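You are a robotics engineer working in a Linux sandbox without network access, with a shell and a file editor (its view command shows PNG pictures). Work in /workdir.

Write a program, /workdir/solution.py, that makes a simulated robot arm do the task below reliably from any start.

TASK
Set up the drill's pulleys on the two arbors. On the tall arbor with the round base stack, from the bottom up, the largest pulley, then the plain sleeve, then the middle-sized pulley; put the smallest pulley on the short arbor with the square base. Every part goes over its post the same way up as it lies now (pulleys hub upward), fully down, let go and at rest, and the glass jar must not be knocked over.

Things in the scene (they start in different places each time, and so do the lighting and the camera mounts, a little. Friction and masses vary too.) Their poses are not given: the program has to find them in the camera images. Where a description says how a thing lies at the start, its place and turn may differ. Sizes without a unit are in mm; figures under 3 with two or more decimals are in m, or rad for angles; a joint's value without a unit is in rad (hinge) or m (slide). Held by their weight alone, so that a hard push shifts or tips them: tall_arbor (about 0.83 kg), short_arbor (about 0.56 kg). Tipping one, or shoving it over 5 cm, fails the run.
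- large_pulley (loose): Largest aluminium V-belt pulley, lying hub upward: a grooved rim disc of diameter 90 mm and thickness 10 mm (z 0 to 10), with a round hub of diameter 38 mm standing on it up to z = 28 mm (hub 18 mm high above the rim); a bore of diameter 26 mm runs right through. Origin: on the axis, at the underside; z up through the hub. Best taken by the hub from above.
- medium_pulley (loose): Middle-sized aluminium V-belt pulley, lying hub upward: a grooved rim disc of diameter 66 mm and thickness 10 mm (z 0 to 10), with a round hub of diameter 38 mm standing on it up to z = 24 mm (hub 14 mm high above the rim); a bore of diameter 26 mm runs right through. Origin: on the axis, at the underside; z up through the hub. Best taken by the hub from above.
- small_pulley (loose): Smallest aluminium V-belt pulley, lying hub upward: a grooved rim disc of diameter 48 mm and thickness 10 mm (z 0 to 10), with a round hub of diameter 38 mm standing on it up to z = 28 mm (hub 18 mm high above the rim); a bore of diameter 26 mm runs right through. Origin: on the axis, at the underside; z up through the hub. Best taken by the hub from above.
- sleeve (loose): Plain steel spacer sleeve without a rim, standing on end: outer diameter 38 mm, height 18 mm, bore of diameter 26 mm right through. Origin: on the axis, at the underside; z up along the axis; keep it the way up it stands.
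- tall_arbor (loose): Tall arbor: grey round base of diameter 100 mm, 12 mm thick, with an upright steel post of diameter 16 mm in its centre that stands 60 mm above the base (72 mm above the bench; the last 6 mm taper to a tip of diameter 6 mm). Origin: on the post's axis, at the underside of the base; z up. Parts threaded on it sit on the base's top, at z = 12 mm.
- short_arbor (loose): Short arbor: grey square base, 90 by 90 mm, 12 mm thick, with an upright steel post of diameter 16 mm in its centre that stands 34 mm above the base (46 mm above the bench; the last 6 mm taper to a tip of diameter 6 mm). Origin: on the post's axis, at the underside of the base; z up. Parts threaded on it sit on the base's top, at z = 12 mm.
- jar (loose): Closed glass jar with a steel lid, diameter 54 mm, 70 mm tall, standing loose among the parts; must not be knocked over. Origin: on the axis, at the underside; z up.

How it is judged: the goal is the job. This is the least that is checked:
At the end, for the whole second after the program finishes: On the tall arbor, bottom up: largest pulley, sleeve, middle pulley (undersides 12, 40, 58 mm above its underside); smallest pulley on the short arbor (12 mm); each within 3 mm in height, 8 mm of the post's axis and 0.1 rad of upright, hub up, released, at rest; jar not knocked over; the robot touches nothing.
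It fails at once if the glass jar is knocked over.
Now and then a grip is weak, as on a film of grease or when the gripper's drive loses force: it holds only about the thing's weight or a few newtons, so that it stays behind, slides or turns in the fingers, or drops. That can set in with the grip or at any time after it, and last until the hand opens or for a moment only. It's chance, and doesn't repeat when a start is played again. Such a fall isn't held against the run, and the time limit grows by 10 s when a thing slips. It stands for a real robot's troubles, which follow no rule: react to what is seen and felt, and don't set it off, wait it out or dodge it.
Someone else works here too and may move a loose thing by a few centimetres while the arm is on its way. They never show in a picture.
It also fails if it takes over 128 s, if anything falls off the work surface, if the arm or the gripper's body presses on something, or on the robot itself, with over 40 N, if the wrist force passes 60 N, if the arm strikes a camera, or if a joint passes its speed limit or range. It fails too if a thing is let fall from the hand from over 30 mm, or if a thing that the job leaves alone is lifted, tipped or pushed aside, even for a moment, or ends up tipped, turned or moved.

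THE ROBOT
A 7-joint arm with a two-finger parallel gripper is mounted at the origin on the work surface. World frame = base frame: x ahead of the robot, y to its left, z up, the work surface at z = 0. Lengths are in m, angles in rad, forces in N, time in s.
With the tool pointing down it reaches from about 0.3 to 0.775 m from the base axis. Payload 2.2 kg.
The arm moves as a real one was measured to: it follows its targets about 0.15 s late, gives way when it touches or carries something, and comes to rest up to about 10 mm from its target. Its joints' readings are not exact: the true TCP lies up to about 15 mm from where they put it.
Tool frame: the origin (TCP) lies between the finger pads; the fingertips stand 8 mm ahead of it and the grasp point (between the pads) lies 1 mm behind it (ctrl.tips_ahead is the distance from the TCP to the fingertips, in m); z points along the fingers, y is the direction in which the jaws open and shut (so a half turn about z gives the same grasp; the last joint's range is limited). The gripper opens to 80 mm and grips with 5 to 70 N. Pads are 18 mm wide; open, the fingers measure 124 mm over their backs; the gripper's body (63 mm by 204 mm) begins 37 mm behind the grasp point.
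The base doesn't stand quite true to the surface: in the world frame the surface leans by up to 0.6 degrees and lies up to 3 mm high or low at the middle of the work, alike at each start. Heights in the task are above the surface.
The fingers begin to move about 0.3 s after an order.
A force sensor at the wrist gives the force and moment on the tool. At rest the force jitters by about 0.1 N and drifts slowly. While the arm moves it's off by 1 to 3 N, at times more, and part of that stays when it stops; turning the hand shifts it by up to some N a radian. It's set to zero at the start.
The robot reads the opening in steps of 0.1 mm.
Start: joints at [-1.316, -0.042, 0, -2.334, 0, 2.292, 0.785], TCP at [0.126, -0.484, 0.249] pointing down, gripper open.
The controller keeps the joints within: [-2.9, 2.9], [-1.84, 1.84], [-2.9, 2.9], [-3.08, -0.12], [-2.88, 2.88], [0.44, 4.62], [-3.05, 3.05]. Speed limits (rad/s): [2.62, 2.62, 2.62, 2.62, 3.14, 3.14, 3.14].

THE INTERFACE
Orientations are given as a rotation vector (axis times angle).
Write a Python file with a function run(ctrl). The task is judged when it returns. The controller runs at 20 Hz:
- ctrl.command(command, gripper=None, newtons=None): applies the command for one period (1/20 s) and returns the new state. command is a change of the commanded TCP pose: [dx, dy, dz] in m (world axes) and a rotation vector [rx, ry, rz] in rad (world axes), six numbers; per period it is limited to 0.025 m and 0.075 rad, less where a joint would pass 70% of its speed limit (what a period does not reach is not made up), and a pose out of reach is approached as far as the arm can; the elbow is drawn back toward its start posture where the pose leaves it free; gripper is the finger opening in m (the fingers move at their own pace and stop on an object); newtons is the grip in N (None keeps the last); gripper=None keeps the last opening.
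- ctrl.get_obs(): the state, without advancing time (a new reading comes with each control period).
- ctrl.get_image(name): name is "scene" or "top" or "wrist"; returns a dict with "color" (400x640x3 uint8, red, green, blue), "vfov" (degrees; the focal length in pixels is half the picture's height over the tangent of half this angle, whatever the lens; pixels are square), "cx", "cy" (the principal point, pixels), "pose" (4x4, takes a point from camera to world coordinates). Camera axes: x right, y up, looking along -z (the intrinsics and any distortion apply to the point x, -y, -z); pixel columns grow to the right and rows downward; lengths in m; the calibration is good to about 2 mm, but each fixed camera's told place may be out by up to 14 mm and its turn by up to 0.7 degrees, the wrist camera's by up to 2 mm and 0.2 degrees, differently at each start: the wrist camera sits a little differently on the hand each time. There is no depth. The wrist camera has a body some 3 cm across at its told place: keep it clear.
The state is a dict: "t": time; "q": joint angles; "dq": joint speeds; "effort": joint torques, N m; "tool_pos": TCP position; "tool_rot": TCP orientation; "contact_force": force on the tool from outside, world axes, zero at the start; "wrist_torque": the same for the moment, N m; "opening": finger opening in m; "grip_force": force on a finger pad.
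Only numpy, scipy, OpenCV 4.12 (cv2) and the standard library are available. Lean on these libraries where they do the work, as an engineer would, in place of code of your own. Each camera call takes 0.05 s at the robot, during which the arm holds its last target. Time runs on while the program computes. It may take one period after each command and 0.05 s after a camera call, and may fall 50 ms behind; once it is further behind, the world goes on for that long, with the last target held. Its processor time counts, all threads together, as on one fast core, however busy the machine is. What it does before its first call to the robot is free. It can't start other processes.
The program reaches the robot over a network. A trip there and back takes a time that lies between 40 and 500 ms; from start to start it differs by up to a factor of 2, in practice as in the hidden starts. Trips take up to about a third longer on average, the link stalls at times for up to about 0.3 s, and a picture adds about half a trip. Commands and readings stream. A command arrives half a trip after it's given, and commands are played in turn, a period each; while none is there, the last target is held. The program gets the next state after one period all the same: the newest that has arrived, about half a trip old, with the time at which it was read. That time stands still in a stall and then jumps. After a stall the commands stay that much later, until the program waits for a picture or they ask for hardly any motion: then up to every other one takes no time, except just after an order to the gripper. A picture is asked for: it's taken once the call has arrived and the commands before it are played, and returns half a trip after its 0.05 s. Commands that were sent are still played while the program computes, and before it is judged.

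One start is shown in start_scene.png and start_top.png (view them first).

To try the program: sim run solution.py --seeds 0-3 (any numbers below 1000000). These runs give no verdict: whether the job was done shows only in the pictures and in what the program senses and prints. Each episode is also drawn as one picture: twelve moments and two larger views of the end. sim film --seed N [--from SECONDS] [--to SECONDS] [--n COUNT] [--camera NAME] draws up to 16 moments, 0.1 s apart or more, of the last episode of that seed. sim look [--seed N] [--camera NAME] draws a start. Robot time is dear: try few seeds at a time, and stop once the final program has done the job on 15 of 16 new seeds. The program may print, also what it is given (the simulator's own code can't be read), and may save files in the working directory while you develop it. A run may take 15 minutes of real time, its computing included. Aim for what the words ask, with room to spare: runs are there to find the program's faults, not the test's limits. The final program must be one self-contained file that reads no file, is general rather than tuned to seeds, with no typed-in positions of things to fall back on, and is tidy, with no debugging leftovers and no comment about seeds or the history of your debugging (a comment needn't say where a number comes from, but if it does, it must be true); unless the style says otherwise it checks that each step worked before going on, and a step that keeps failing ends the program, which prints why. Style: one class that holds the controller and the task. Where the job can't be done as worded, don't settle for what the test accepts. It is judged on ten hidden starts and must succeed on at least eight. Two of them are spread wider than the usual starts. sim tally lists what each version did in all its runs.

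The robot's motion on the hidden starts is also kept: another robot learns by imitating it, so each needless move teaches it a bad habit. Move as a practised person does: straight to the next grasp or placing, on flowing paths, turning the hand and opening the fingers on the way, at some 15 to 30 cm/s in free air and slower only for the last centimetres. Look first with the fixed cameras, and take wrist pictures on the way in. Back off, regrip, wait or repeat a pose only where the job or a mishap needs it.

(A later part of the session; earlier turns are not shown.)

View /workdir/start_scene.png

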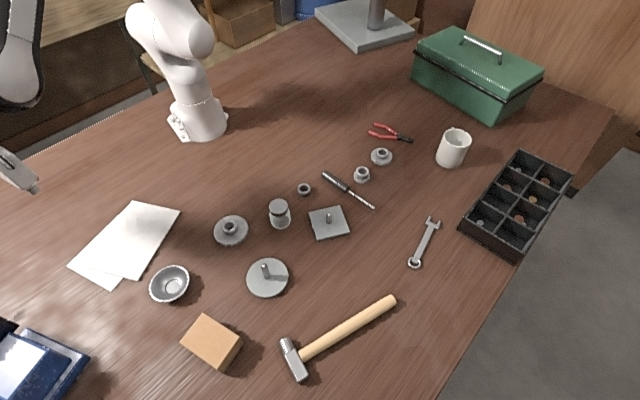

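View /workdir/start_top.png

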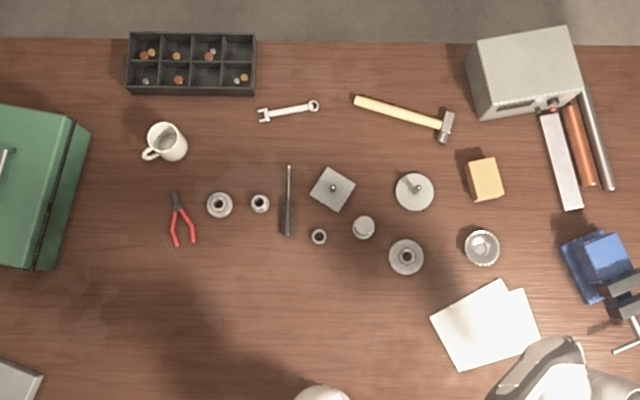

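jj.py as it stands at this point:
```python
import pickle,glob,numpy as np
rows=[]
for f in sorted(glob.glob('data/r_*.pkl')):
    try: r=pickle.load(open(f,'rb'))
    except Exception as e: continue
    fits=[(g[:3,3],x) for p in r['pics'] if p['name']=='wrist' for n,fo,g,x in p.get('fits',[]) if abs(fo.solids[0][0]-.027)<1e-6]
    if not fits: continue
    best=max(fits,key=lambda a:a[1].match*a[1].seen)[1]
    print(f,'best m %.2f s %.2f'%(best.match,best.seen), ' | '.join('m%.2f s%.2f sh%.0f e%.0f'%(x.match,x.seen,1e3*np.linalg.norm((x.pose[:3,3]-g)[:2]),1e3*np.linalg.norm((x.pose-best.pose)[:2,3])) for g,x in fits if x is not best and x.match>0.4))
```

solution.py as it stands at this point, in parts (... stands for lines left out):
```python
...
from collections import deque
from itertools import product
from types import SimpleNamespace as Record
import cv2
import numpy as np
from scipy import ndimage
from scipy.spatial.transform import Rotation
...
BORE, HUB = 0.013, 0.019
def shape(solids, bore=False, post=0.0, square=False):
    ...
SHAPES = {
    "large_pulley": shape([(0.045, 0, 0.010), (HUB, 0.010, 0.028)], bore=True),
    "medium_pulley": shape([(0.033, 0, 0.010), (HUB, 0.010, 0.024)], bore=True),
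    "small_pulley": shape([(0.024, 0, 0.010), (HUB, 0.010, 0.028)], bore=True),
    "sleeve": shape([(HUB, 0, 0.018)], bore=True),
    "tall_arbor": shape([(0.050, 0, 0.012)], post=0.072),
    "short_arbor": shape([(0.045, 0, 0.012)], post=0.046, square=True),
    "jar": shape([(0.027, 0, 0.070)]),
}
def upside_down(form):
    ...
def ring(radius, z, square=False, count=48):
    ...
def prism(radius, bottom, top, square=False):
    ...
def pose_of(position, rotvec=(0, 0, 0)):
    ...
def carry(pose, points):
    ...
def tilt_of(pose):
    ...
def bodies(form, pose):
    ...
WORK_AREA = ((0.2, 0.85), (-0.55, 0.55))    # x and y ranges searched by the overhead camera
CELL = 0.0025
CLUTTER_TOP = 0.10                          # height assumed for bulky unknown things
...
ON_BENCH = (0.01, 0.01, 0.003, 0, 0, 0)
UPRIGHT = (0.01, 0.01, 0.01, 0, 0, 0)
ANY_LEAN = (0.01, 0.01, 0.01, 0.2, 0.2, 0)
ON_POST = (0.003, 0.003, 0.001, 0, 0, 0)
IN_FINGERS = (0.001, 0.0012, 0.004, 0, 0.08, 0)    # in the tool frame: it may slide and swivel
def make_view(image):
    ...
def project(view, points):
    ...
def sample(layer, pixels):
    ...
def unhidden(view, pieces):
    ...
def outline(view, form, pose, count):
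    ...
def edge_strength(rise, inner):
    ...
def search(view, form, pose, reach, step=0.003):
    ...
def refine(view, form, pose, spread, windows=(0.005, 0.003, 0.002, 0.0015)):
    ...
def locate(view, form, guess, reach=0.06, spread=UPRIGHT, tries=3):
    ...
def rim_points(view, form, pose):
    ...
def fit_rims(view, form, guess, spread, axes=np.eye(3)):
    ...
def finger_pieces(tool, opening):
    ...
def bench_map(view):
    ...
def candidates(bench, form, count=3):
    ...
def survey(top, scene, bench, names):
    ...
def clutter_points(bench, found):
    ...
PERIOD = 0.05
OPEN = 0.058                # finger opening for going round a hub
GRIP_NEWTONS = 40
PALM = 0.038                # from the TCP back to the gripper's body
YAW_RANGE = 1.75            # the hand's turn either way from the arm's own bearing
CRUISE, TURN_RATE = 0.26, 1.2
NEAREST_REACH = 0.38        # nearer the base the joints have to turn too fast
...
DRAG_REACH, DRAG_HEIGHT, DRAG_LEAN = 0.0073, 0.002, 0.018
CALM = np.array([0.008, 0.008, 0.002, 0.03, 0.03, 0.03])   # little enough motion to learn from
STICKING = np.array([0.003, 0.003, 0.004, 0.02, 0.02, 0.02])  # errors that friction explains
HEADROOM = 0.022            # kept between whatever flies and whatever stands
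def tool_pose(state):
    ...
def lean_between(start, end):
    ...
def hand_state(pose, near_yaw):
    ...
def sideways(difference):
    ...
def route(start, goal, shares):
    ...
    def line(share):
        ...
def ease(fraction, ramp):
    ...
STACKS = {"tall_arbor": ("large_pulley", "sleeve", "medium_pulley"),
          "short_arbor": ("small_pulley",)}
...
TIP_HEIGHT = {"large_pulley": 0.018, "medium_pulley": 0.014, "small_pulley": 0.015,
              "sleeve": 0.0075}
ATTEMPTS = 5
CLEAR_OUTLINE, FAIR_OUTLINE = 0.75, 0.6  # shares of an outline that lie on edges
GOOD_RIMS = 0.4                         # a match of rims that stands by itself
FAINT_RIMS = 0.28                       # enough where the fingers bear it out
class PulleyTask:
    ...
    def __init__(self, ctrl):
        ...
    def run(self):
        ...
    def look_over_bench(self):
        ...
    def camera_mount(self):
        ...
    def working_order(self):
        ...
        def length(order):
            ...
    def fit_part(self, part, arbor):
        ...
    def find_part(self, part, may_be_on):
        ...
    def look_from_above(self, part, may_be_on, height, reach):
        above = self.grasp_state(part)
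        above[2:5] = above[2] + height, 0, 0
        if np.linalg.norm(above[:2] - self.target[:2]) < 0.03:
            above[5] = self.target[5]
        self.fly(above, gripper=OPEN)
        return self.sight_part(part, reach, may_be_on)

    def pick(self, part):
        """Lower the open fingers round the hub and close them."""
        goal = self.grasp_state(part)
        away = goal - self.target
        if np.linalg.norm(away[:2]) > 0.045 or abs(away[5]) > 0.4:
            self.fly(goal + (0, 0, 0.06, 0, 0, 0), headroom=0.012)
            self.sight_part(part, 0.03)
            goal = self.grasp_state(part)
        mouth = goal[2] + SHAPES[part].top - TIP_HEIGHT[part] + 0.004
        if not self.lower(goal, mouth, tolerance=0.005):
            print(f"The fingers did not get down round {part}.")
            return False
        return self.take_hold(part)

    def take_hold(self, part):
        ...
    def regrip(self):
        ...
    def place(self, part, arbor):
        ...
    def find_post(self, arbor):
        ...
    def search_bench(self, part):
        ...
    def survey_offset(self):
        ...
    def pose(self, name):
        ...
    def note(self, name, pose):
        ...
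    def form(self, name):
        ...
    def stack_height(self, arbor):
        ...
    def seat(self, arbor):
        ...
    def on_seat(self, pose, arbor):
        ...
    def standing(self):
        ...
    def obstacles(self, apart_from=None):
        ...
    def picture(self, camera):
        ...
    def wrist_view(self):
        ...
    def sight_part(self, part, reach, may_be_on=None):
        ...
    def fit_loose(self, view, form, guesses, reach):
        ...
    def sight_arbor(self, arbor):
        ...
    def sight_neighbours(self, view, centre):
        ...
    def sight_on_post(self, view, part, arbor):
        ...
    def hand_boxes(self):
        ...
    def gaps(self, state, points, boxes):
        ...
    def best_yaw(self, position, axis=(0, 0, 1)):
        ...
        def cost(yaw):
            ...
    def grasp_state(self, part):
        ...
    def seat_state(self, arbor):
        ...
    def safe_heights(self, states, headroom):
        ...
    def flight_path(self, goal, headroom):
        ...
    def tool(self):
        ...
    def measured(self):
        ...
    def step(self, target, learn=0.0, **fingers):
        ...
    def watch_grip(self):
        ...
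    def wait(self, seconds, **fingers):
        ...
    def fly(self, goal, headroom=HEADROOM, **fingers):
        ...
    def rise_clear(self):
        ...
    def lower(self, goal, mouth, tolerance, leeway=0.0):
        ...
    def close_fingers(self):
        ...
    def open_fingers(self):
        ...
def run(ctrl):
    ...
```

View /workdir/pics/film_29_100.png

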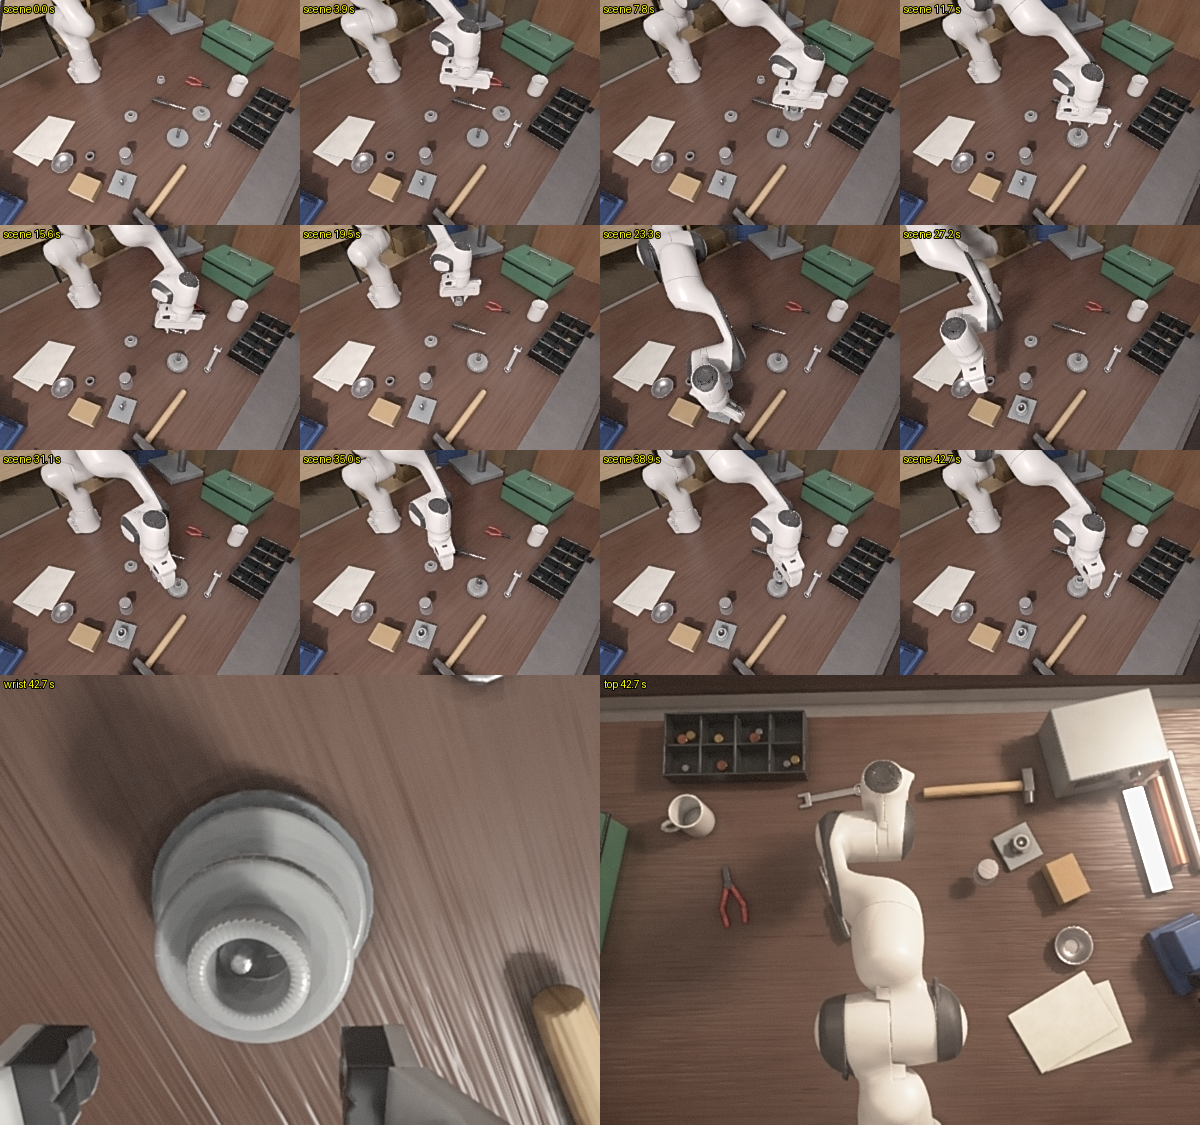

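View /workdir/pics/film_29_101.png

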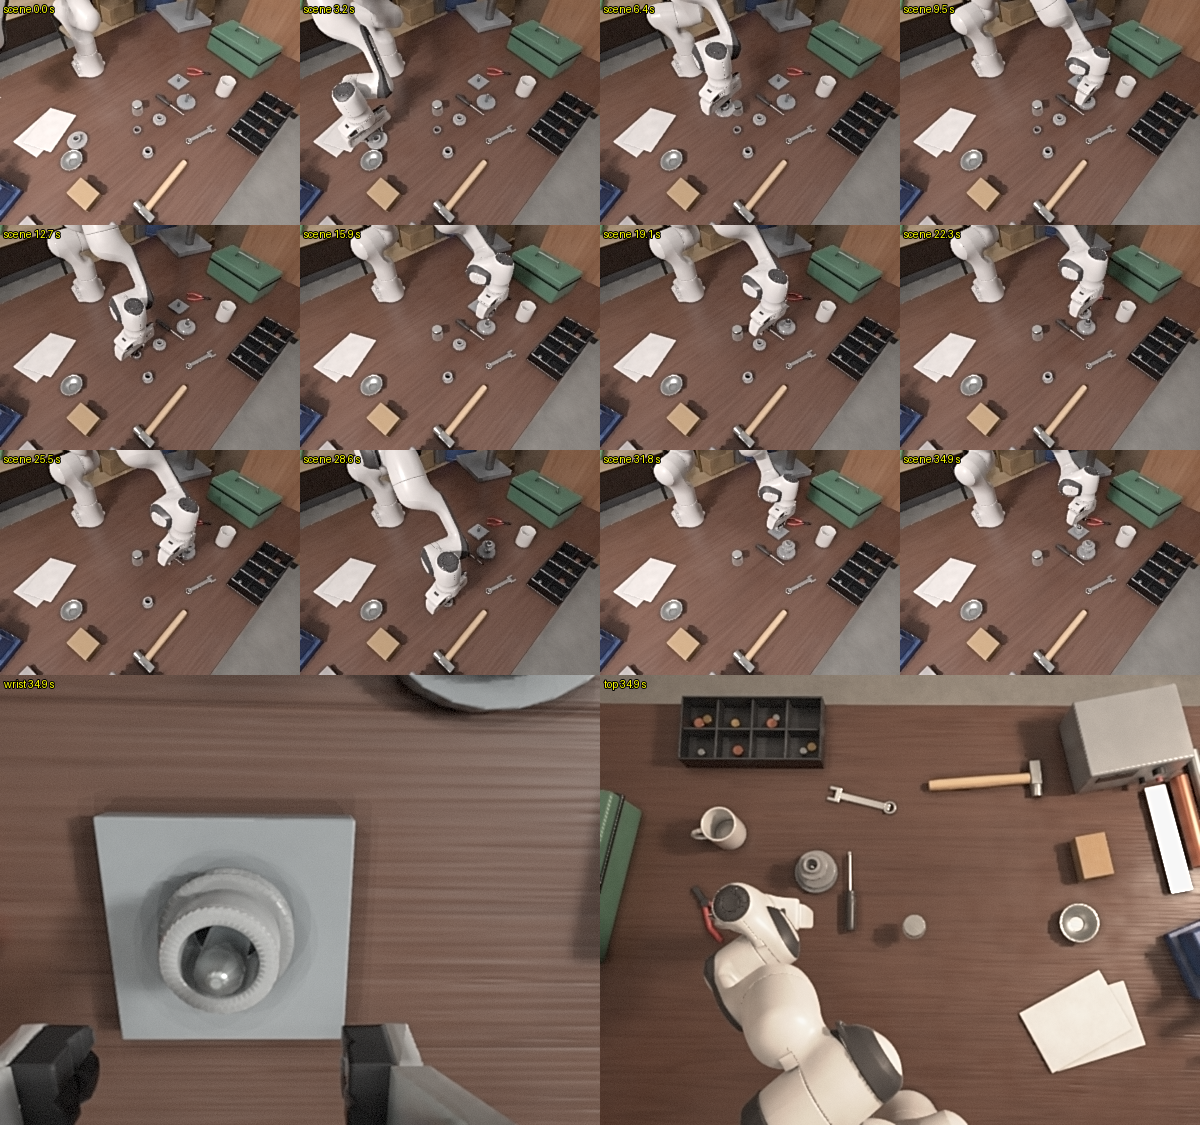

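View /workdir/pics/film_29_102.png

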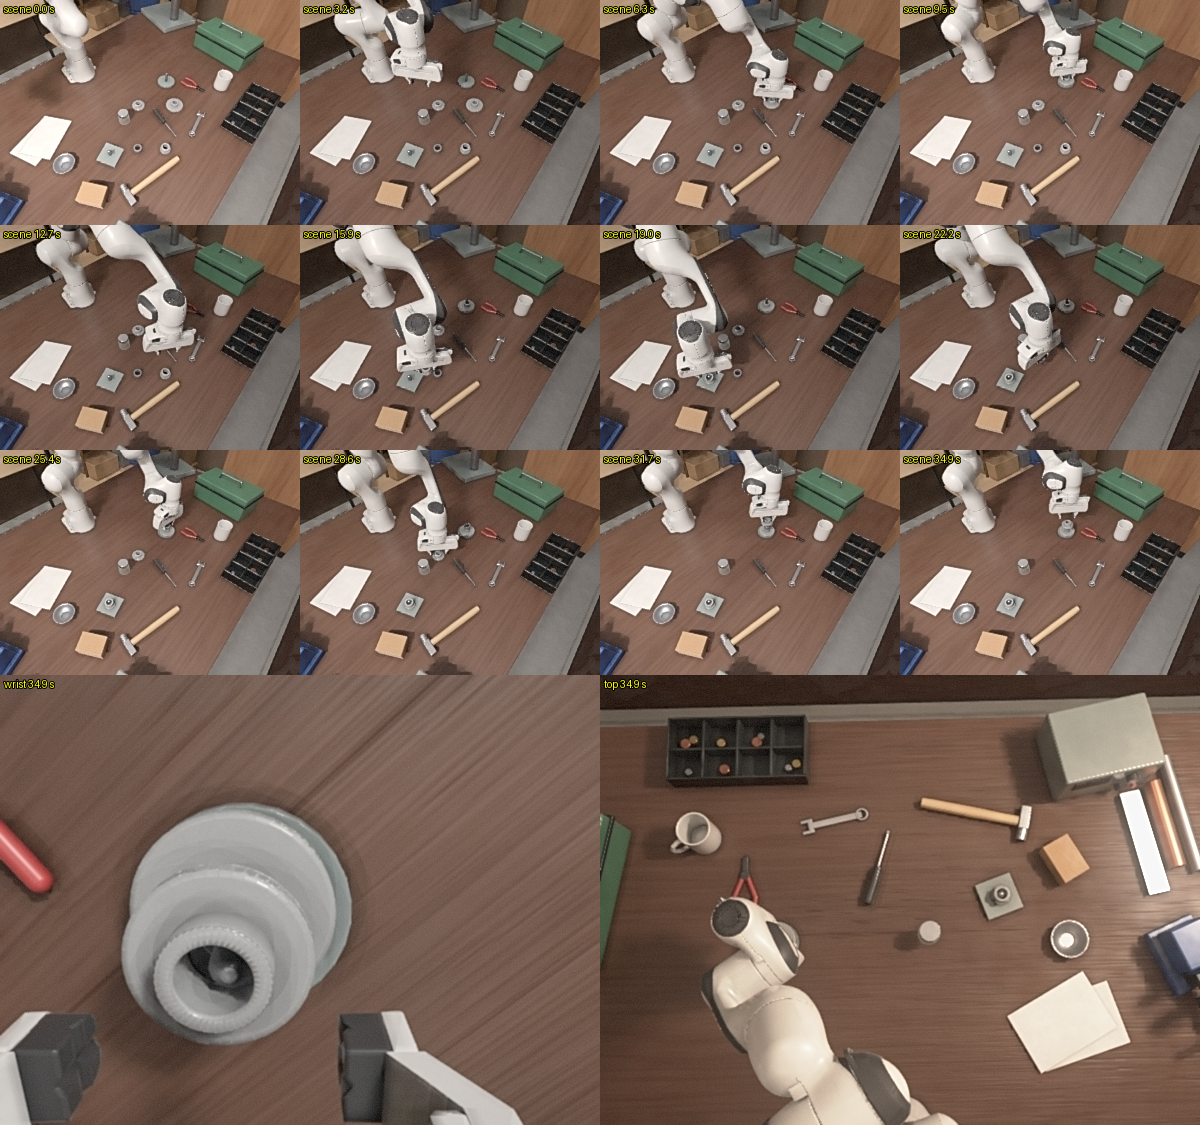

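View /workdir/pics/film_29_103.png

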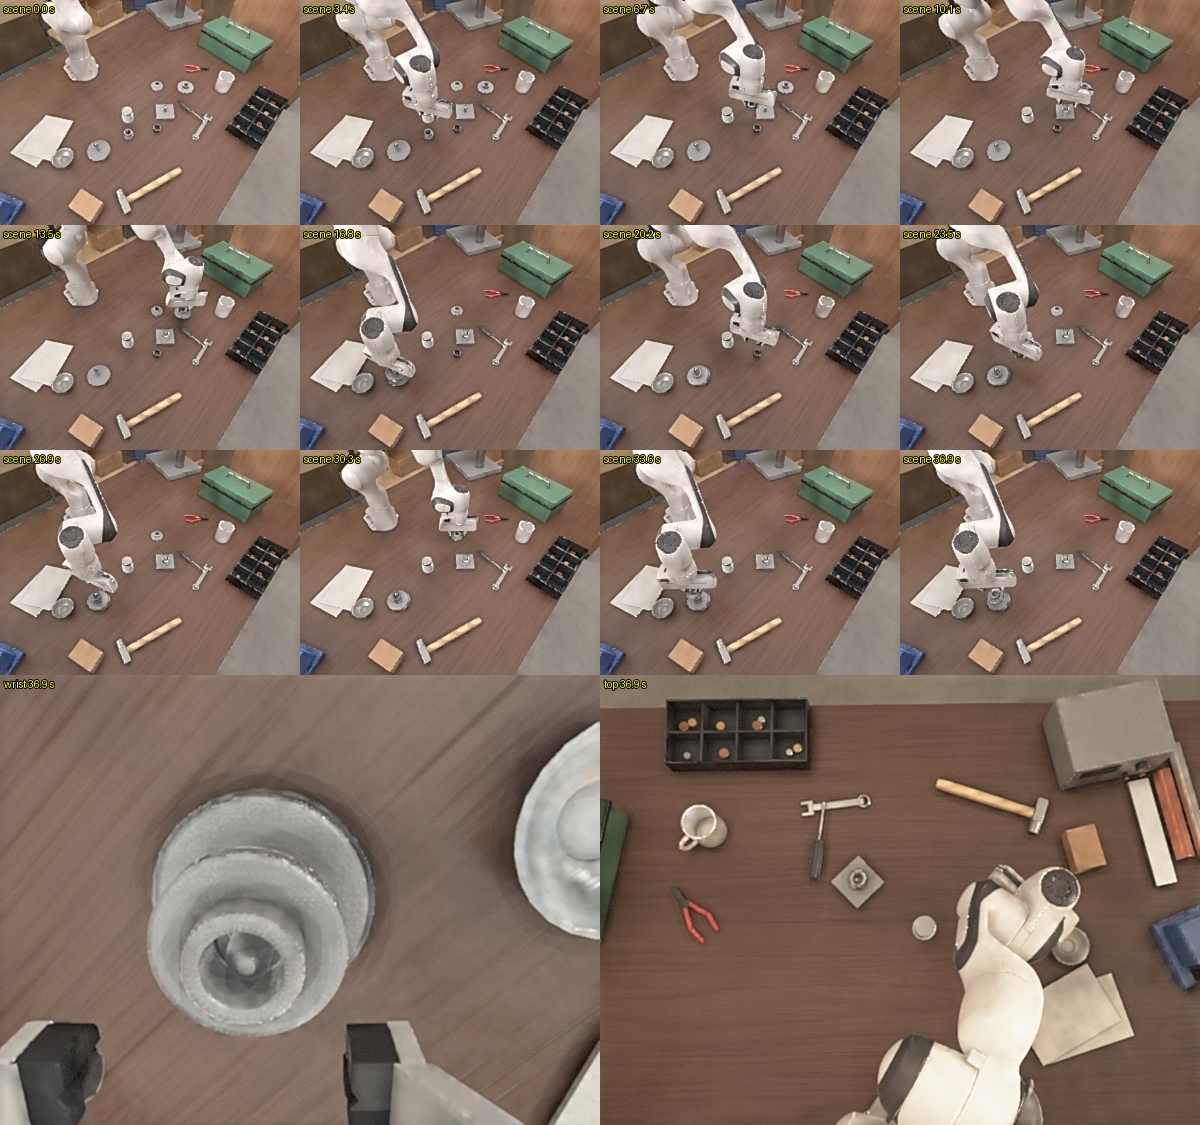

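```bash
cd /workdir && sim run solution.py --seeds 104-109
```

```text
seed 104: ran (33.32 s, 0.47 s of it while the program computed)
  peaks (forces smoothed over 0.04 s; joint_speed as a share of its limit): {'wrist_N': 7.32, 'joint_speed': 0.33}
  printed:
    All four parts are seated.
seed 105: ran (40.37 s, 0.61 s of it while the program computed)
  peaks (forces smoothed over 0.04 s; joint_speed as a share of its limit): {'wrist_N': 7.9, 'joint_speed': 0.38}; upsets: ['large_pulley was moved 29 mm at 2.2 s']
  printed:
    All four parts are seated.
seed 106: ran (37.29 s, 0.53 s of it while the program computed)
  peaks (forces smoothed over 0.04 s; joint_speed as a share of its limit): {'wrist_N': 13.01, 'joint_speed': 0.43}
  printed:
    All four parts are seated.
seed 107: ran (40.58 s, 0.81 s of it while the program computed)
  peaks (forces smoothed over 0.04 s; joint_speed as a share of its limit): {'wrist_N': 7.15, 'joint_speed': 0.41}
  printed:
    The grip on sleeve is weak; taking it afresh.
    tall_arbor is hidden or has been moved.
    All four parts are seated.
seed 108: ran (36.63 s, 0.58 s of it while the program computed)
  peaks (forces smoothed over 0.04 s; joint_speed as a share of its limit): {'wrist_N': 5.89, 'joint_speed': 0.3}; upsets: ['large_pulley was moved 27 mm at 3.6 s']
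  printed:
    All four parts are seated.
seed 109: ran (36.34 s, 0.68 s of it while the program computed)
  peaks (forces smoothed over 0.04 s; joint_speed as a share of its limit): {'wrist_N': 6.36, 'joint_speed': 0.41}
  printed:
    The grip on medium_pulley is weak; taking it afresh.
    All four parts are seated.
seed 104 drawn, picture: /workdir/pics/film_35_104.png
seed 105 drawn, picture: /workdir/pics/film_35_105.png
seed 106 drawn, picture: /workdir/pics/film_35_106.png
seed 107 drawn, picture: /workdir/pics/film_35_107.png
seed 108 drawn, picture: /workdir/pics/film_35_108.png
seed 109 drawn, picture: /workdir/pics/film_35_109.png
6 run
```

View /workdir/pics/film_35_107.png

```bash
cd /workdir && cat > ends.py <<'E'
import sys,cv2,numpy as np
rows=[]
for f in sys.argv[1:]:
    im=cv2.imread(f)
    a=cv2.resize(im[0:225,0:300],(480,360),interpolation=cv2.INTER_CUBIC); b=cv2.resize(im[450:675,900:1200],(480,360),interpolation=cv2.INTER_CUBIC)
    c=cv2.resize(im[675:],(960,360),interpolation=cv2.INTER_AREA)
    r=np.hstack([a,b,c]); cv2.putText(r,f[-7:-4],(5,350),0,1,(0,255,255),2); rows.append(r)
cv2.imwrite('ends.png',np.vstack(rows))
E
python3 ends.py pics/film_35_10{4,5,6,8,9}.png
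```

View /workdir/ends.png

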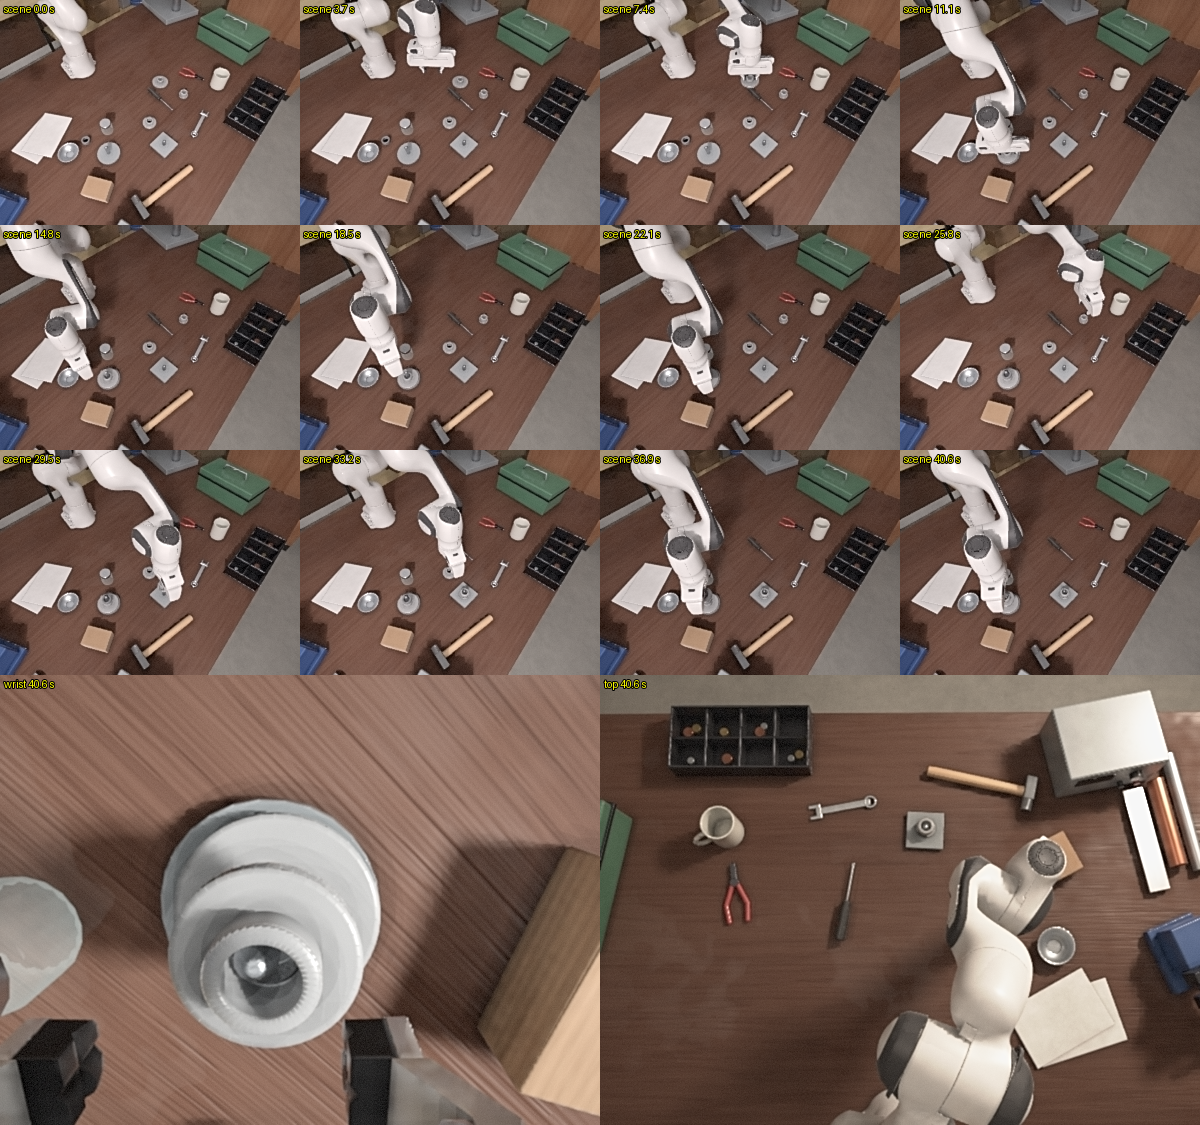

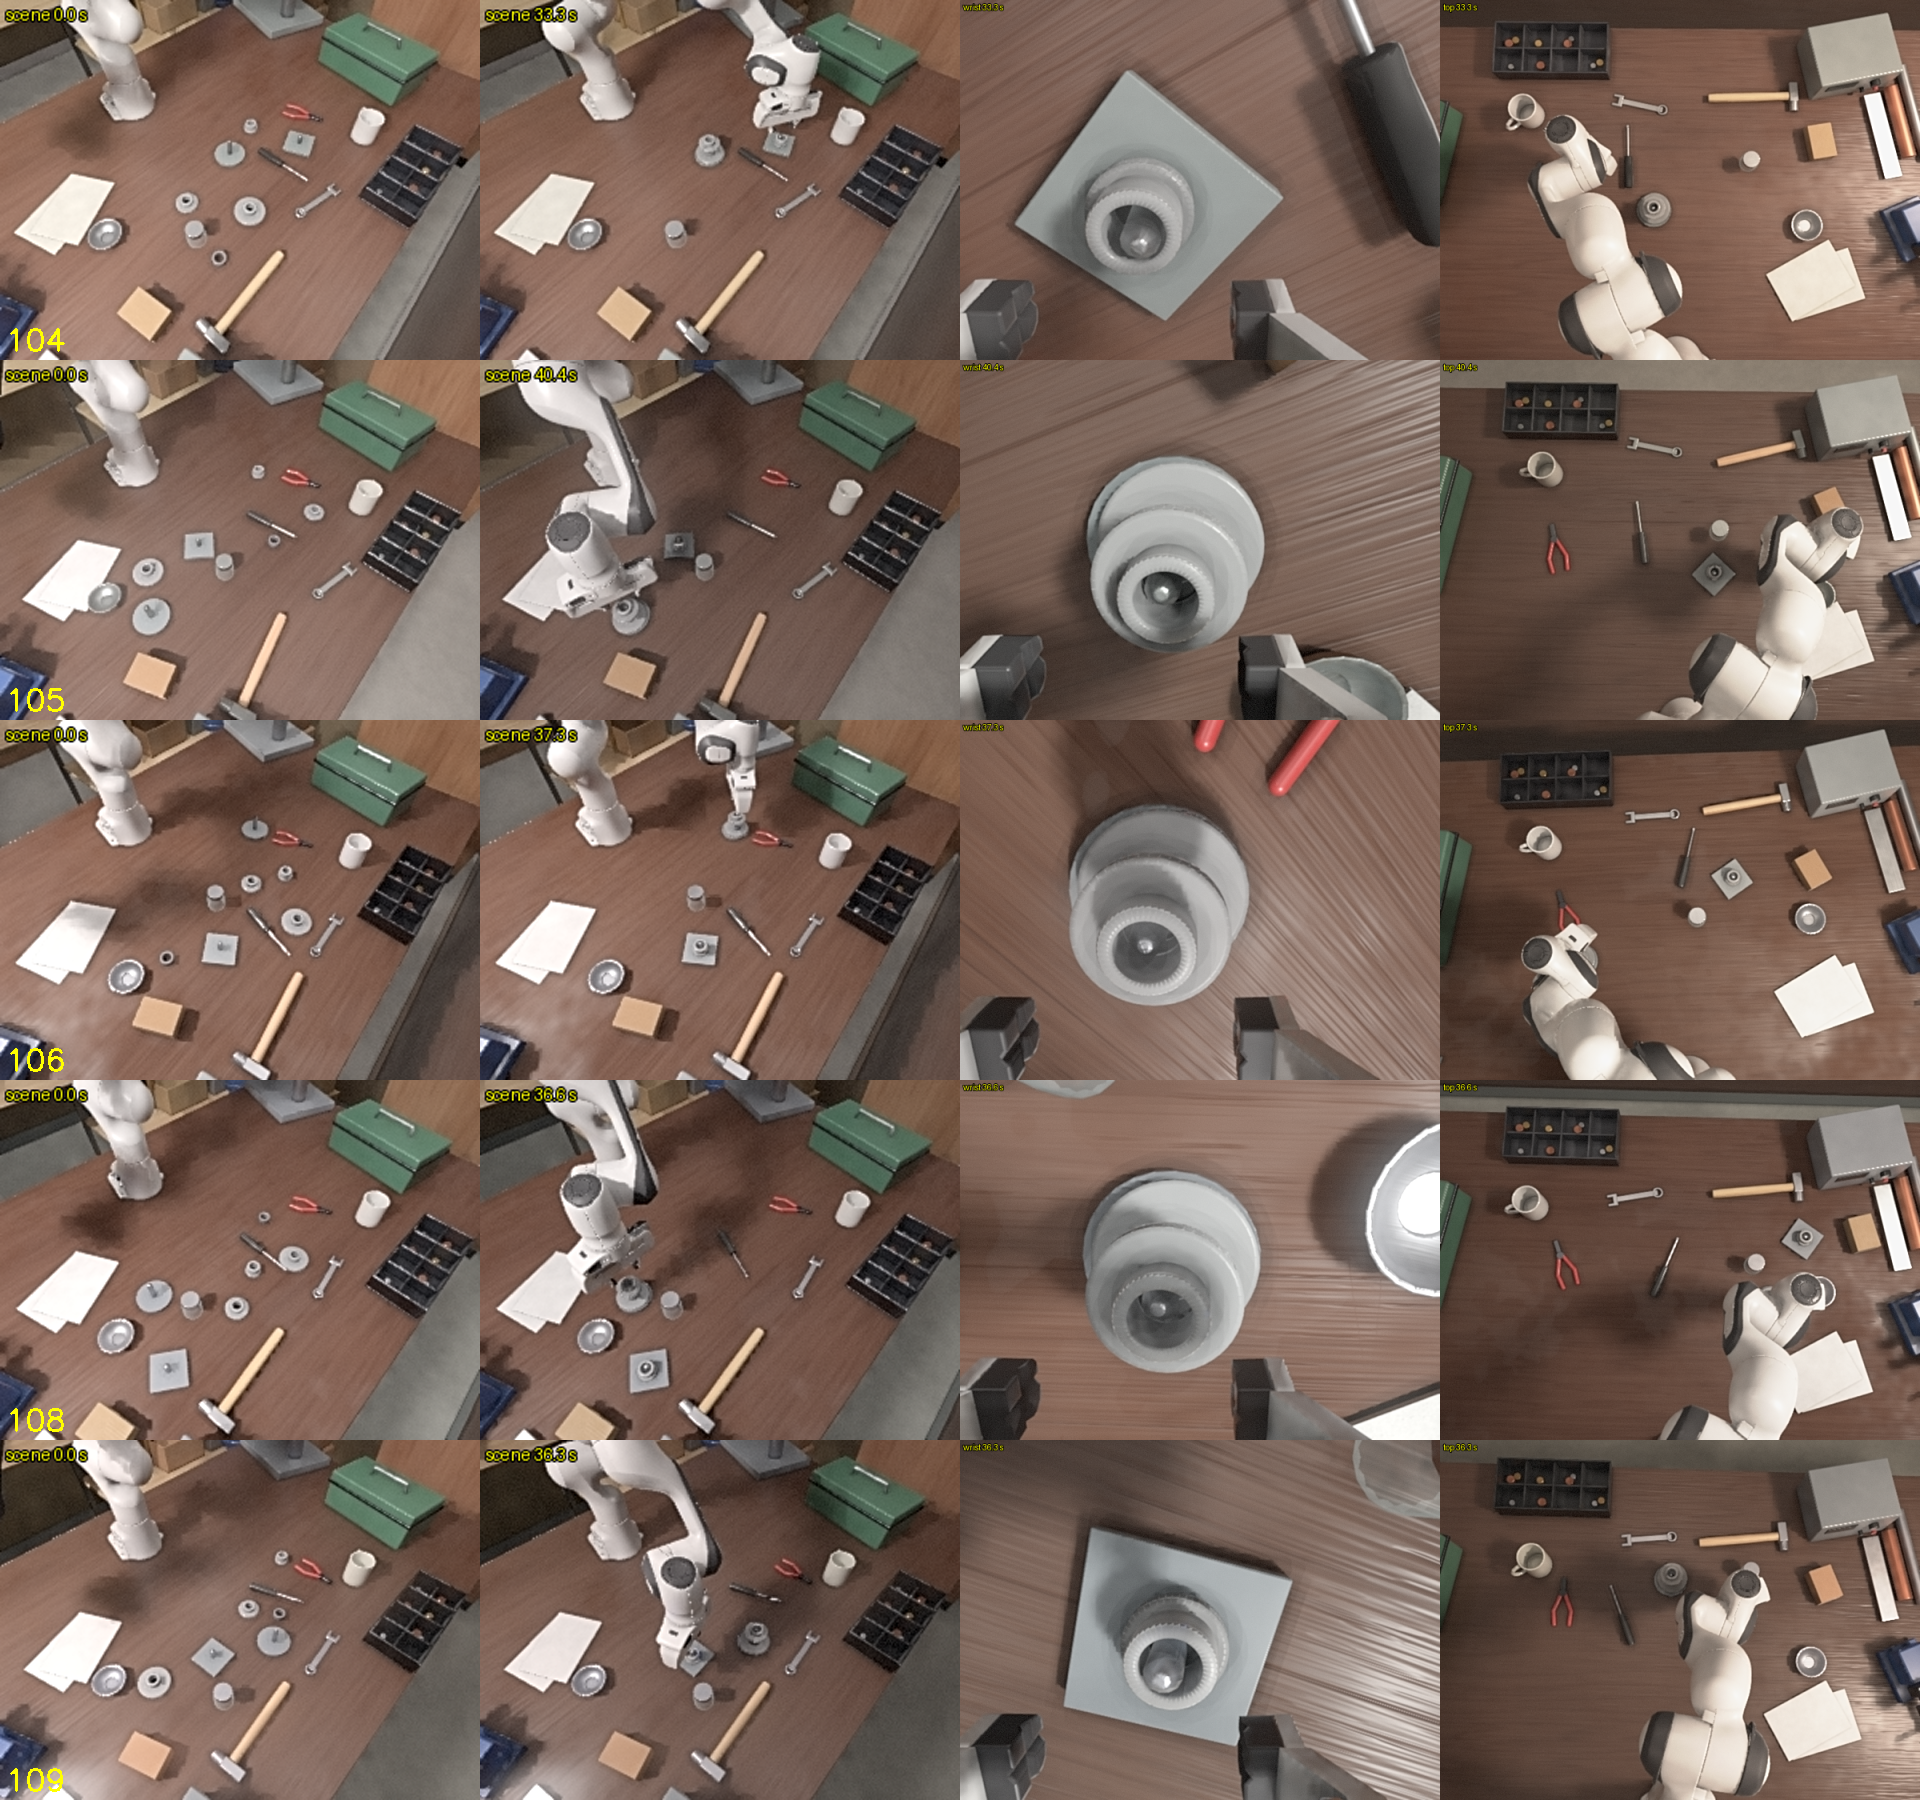

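```bash
cd /workdir && sim film --seed 108 --from 3.0 --to 7.5 --n 16 --camera scene; sim film --seed 108 --from 3.0 --to 7.5 --n 16 --camera wrist
```

```text
picture: /workdir/pics/part_0_108.png
picture: /workdir/pics/part_1_108.png
```

View /workdir/pics/part_0_108.png

View /workdir/pics/part_1_108.png

View /workdir/pics/film_35_108.png

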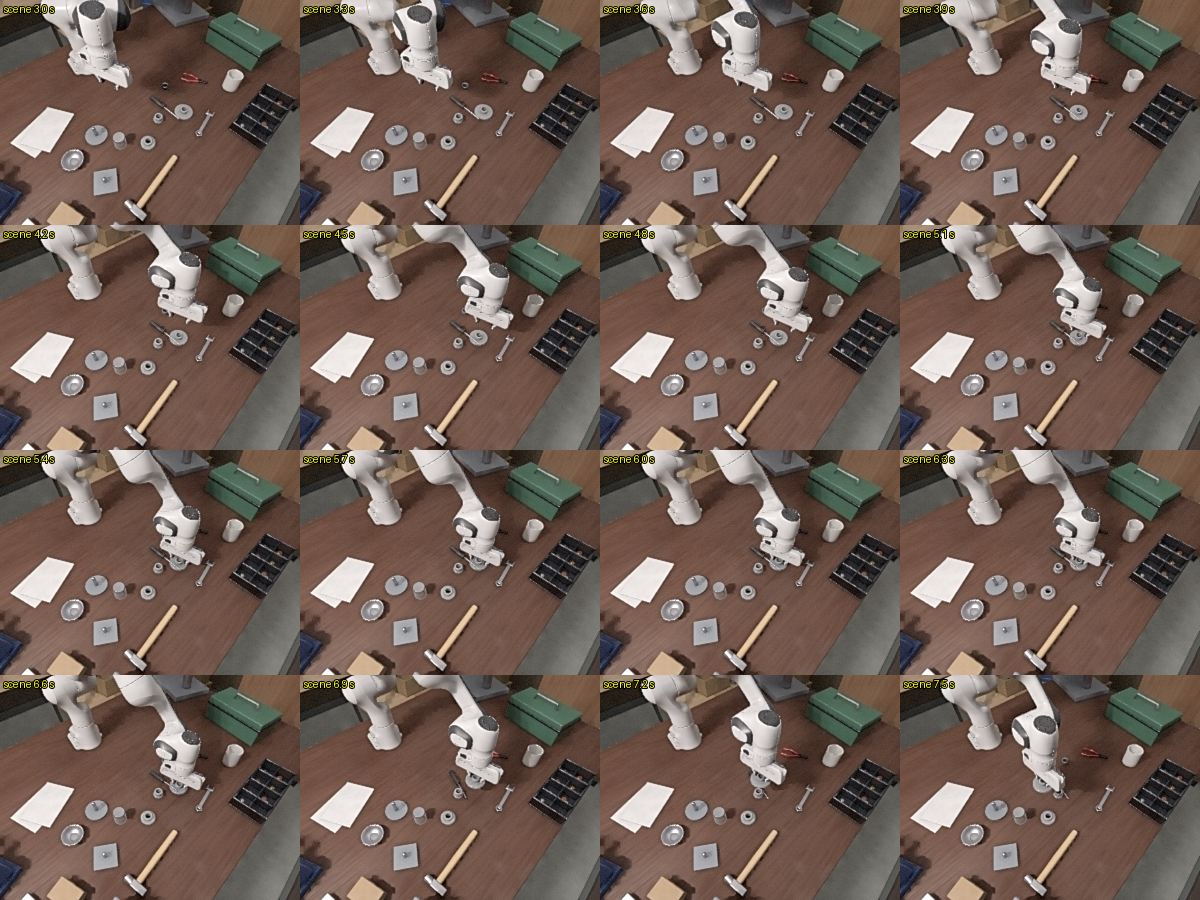

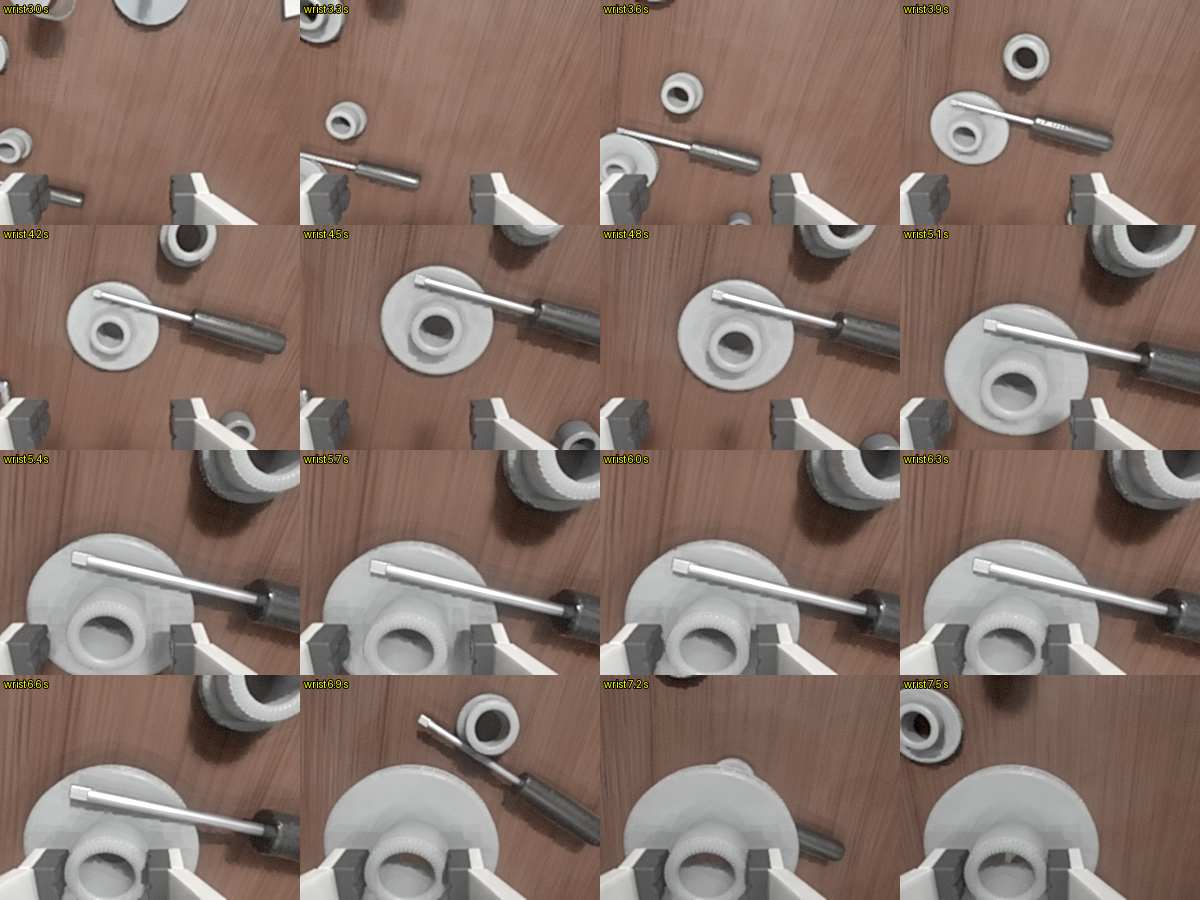

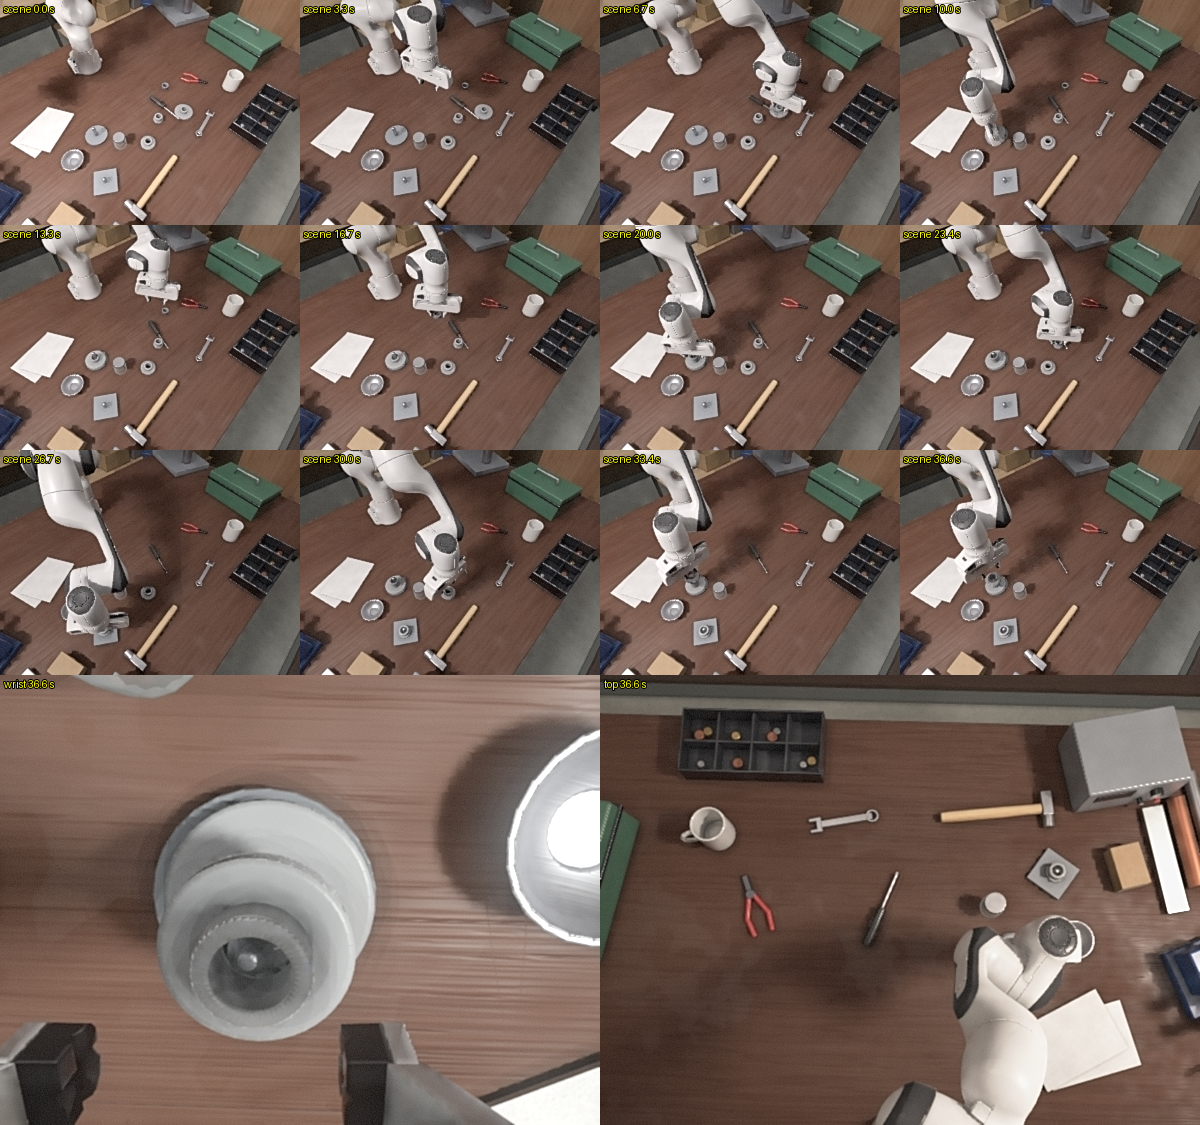

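```bash
cd /workdir && sim run dev.py --seeds 108; cat show.py; ls data | wc -l
```

```text
seed 108: ran (38.28 s, 0.62 s of it while the program computed)
  peaks (forces smoothed over 0.04 s; joint_speed as a share of its limit): {'wrist_N': 6.08, 'joint_speed': 0.3}; upsets: ['large_pulley was moved 27 mm at 3.6 s']
  printed:
    The grip on medium_pulley is weak; taking it afresh.
    All four parts are seated.
    data/r_26889.pkl
seed 108 drawn, picture: /workdir/pics/film_36_108.png
1 run
import sys,pickle,cv2,numpy as np
np.set_printoptions(precision=1,suppress=True,linewidth=200)
r=pickle.load(open('data/r_%s.pkl'%sys.argv[1],'rb'))
print([(n[:3],round(float(a),2)) for a,n,_ in r['options']])
L=[]
for t,n,a,res,m,g,F,op in r['ev']:
    L.append((t,'%.2f %s %s %s at %s yaw %.2f err %s F %s op %.1f'%(t,n,a,res,m[:3]*1e3,m[5],'' if g is None else (m-g)[:3]*1e3,F,op*1e3)))
O=[]
for p in r['pics']:
    if p['name']!='wrist' or not p['fits']:continue
    I=p['color'][...,::-1].copy()
    best=max(p["fits"],key=lambda x:x[3].match)[3]
    for n,form,g,f in p["fits"]:
        L.append((p['obs']['t']-1e-4,'      %s r=%.0f m=%.2f s=%.2f pos %s d %s tilt %s'%(n,form.solids[0][0]*1e3,f.match,f.seen,f.pose[:3,3]*1e3,(f.pose-g)[:3,3]*1e3,np.degrees(f.pose[:2,2]))))
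        for u,a,s in zip(*getattr(f,"dbg",[[]])[:3]):
            if s and (len(p["fits"])<6 or f is best): cv2.circle(I,tuple(np.round(u).astype(int)),1,(0,255,0) if a else (0,0,255),-1)
    cv2.putText(I,'%.1f %s'%(p['obs']['t'],p['ph']),(5,20),0,.7,(255,255,255),2);O.append(I)
for t,l in sorted(L,key=lambda x:x[0]):print(l)
O=O[:15];O+=[O[0]*0]*(-len(O)%3)
cv2.imwrite('m.png',np.vstack([np.hstack(O[i:i+3]) for i in range(0,len(O),3)]))
27
```

```bash
cd /workdir && cat > ov.py <<'E'
import pickle,glob,numpy as np,cv2
import solution as S
from solution import *
cases=[]
for f in sorted(glob.glob('data/r_*.pkl')):
    r=pickle.load(open(f,'rb'))
    for p in r['pics']:
        if p['name']=='wrist' and p.get('ph')=='sight_part' and p['fits']:
            n,form,g,x=p['fits'][0]
            if x.match<0.7 or not form.bore: continue
            if p.get('mount') is None: continue
            cases.append((f[7:-4],p,form,x.pose))
pickle.dump(cases,open('cases.pkl','wb'))
print(len(cases))
T=[]
for f,p,form,pose in cases:
    if form.radius<0.03: continue
    v=make_view(p); t=np.arange(-.08,.08,.001)
    pl=np.stack(np.meshgrid(t,t,[0.01],indexing='ij'),-1)[:,:,0]+pose[:3,3]
    I=cv2.remap(p['color'][...,::-1],project(v,pl).astype(np.float32),None,cv2.INTER_LINEAR)
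    cv2.putText(I,f,(2,12),0,.4,(0,255,255)); T.append(I)
T+=[T[0]*0]*(-len(T)%10)
cv2.imwrite('m.png',np.vstack([np.hstack(T[i:i+10]) for i in range(0,len(T),10)]))
E
python3 ov.py
```

View /workdir/m.png

```text
93
```

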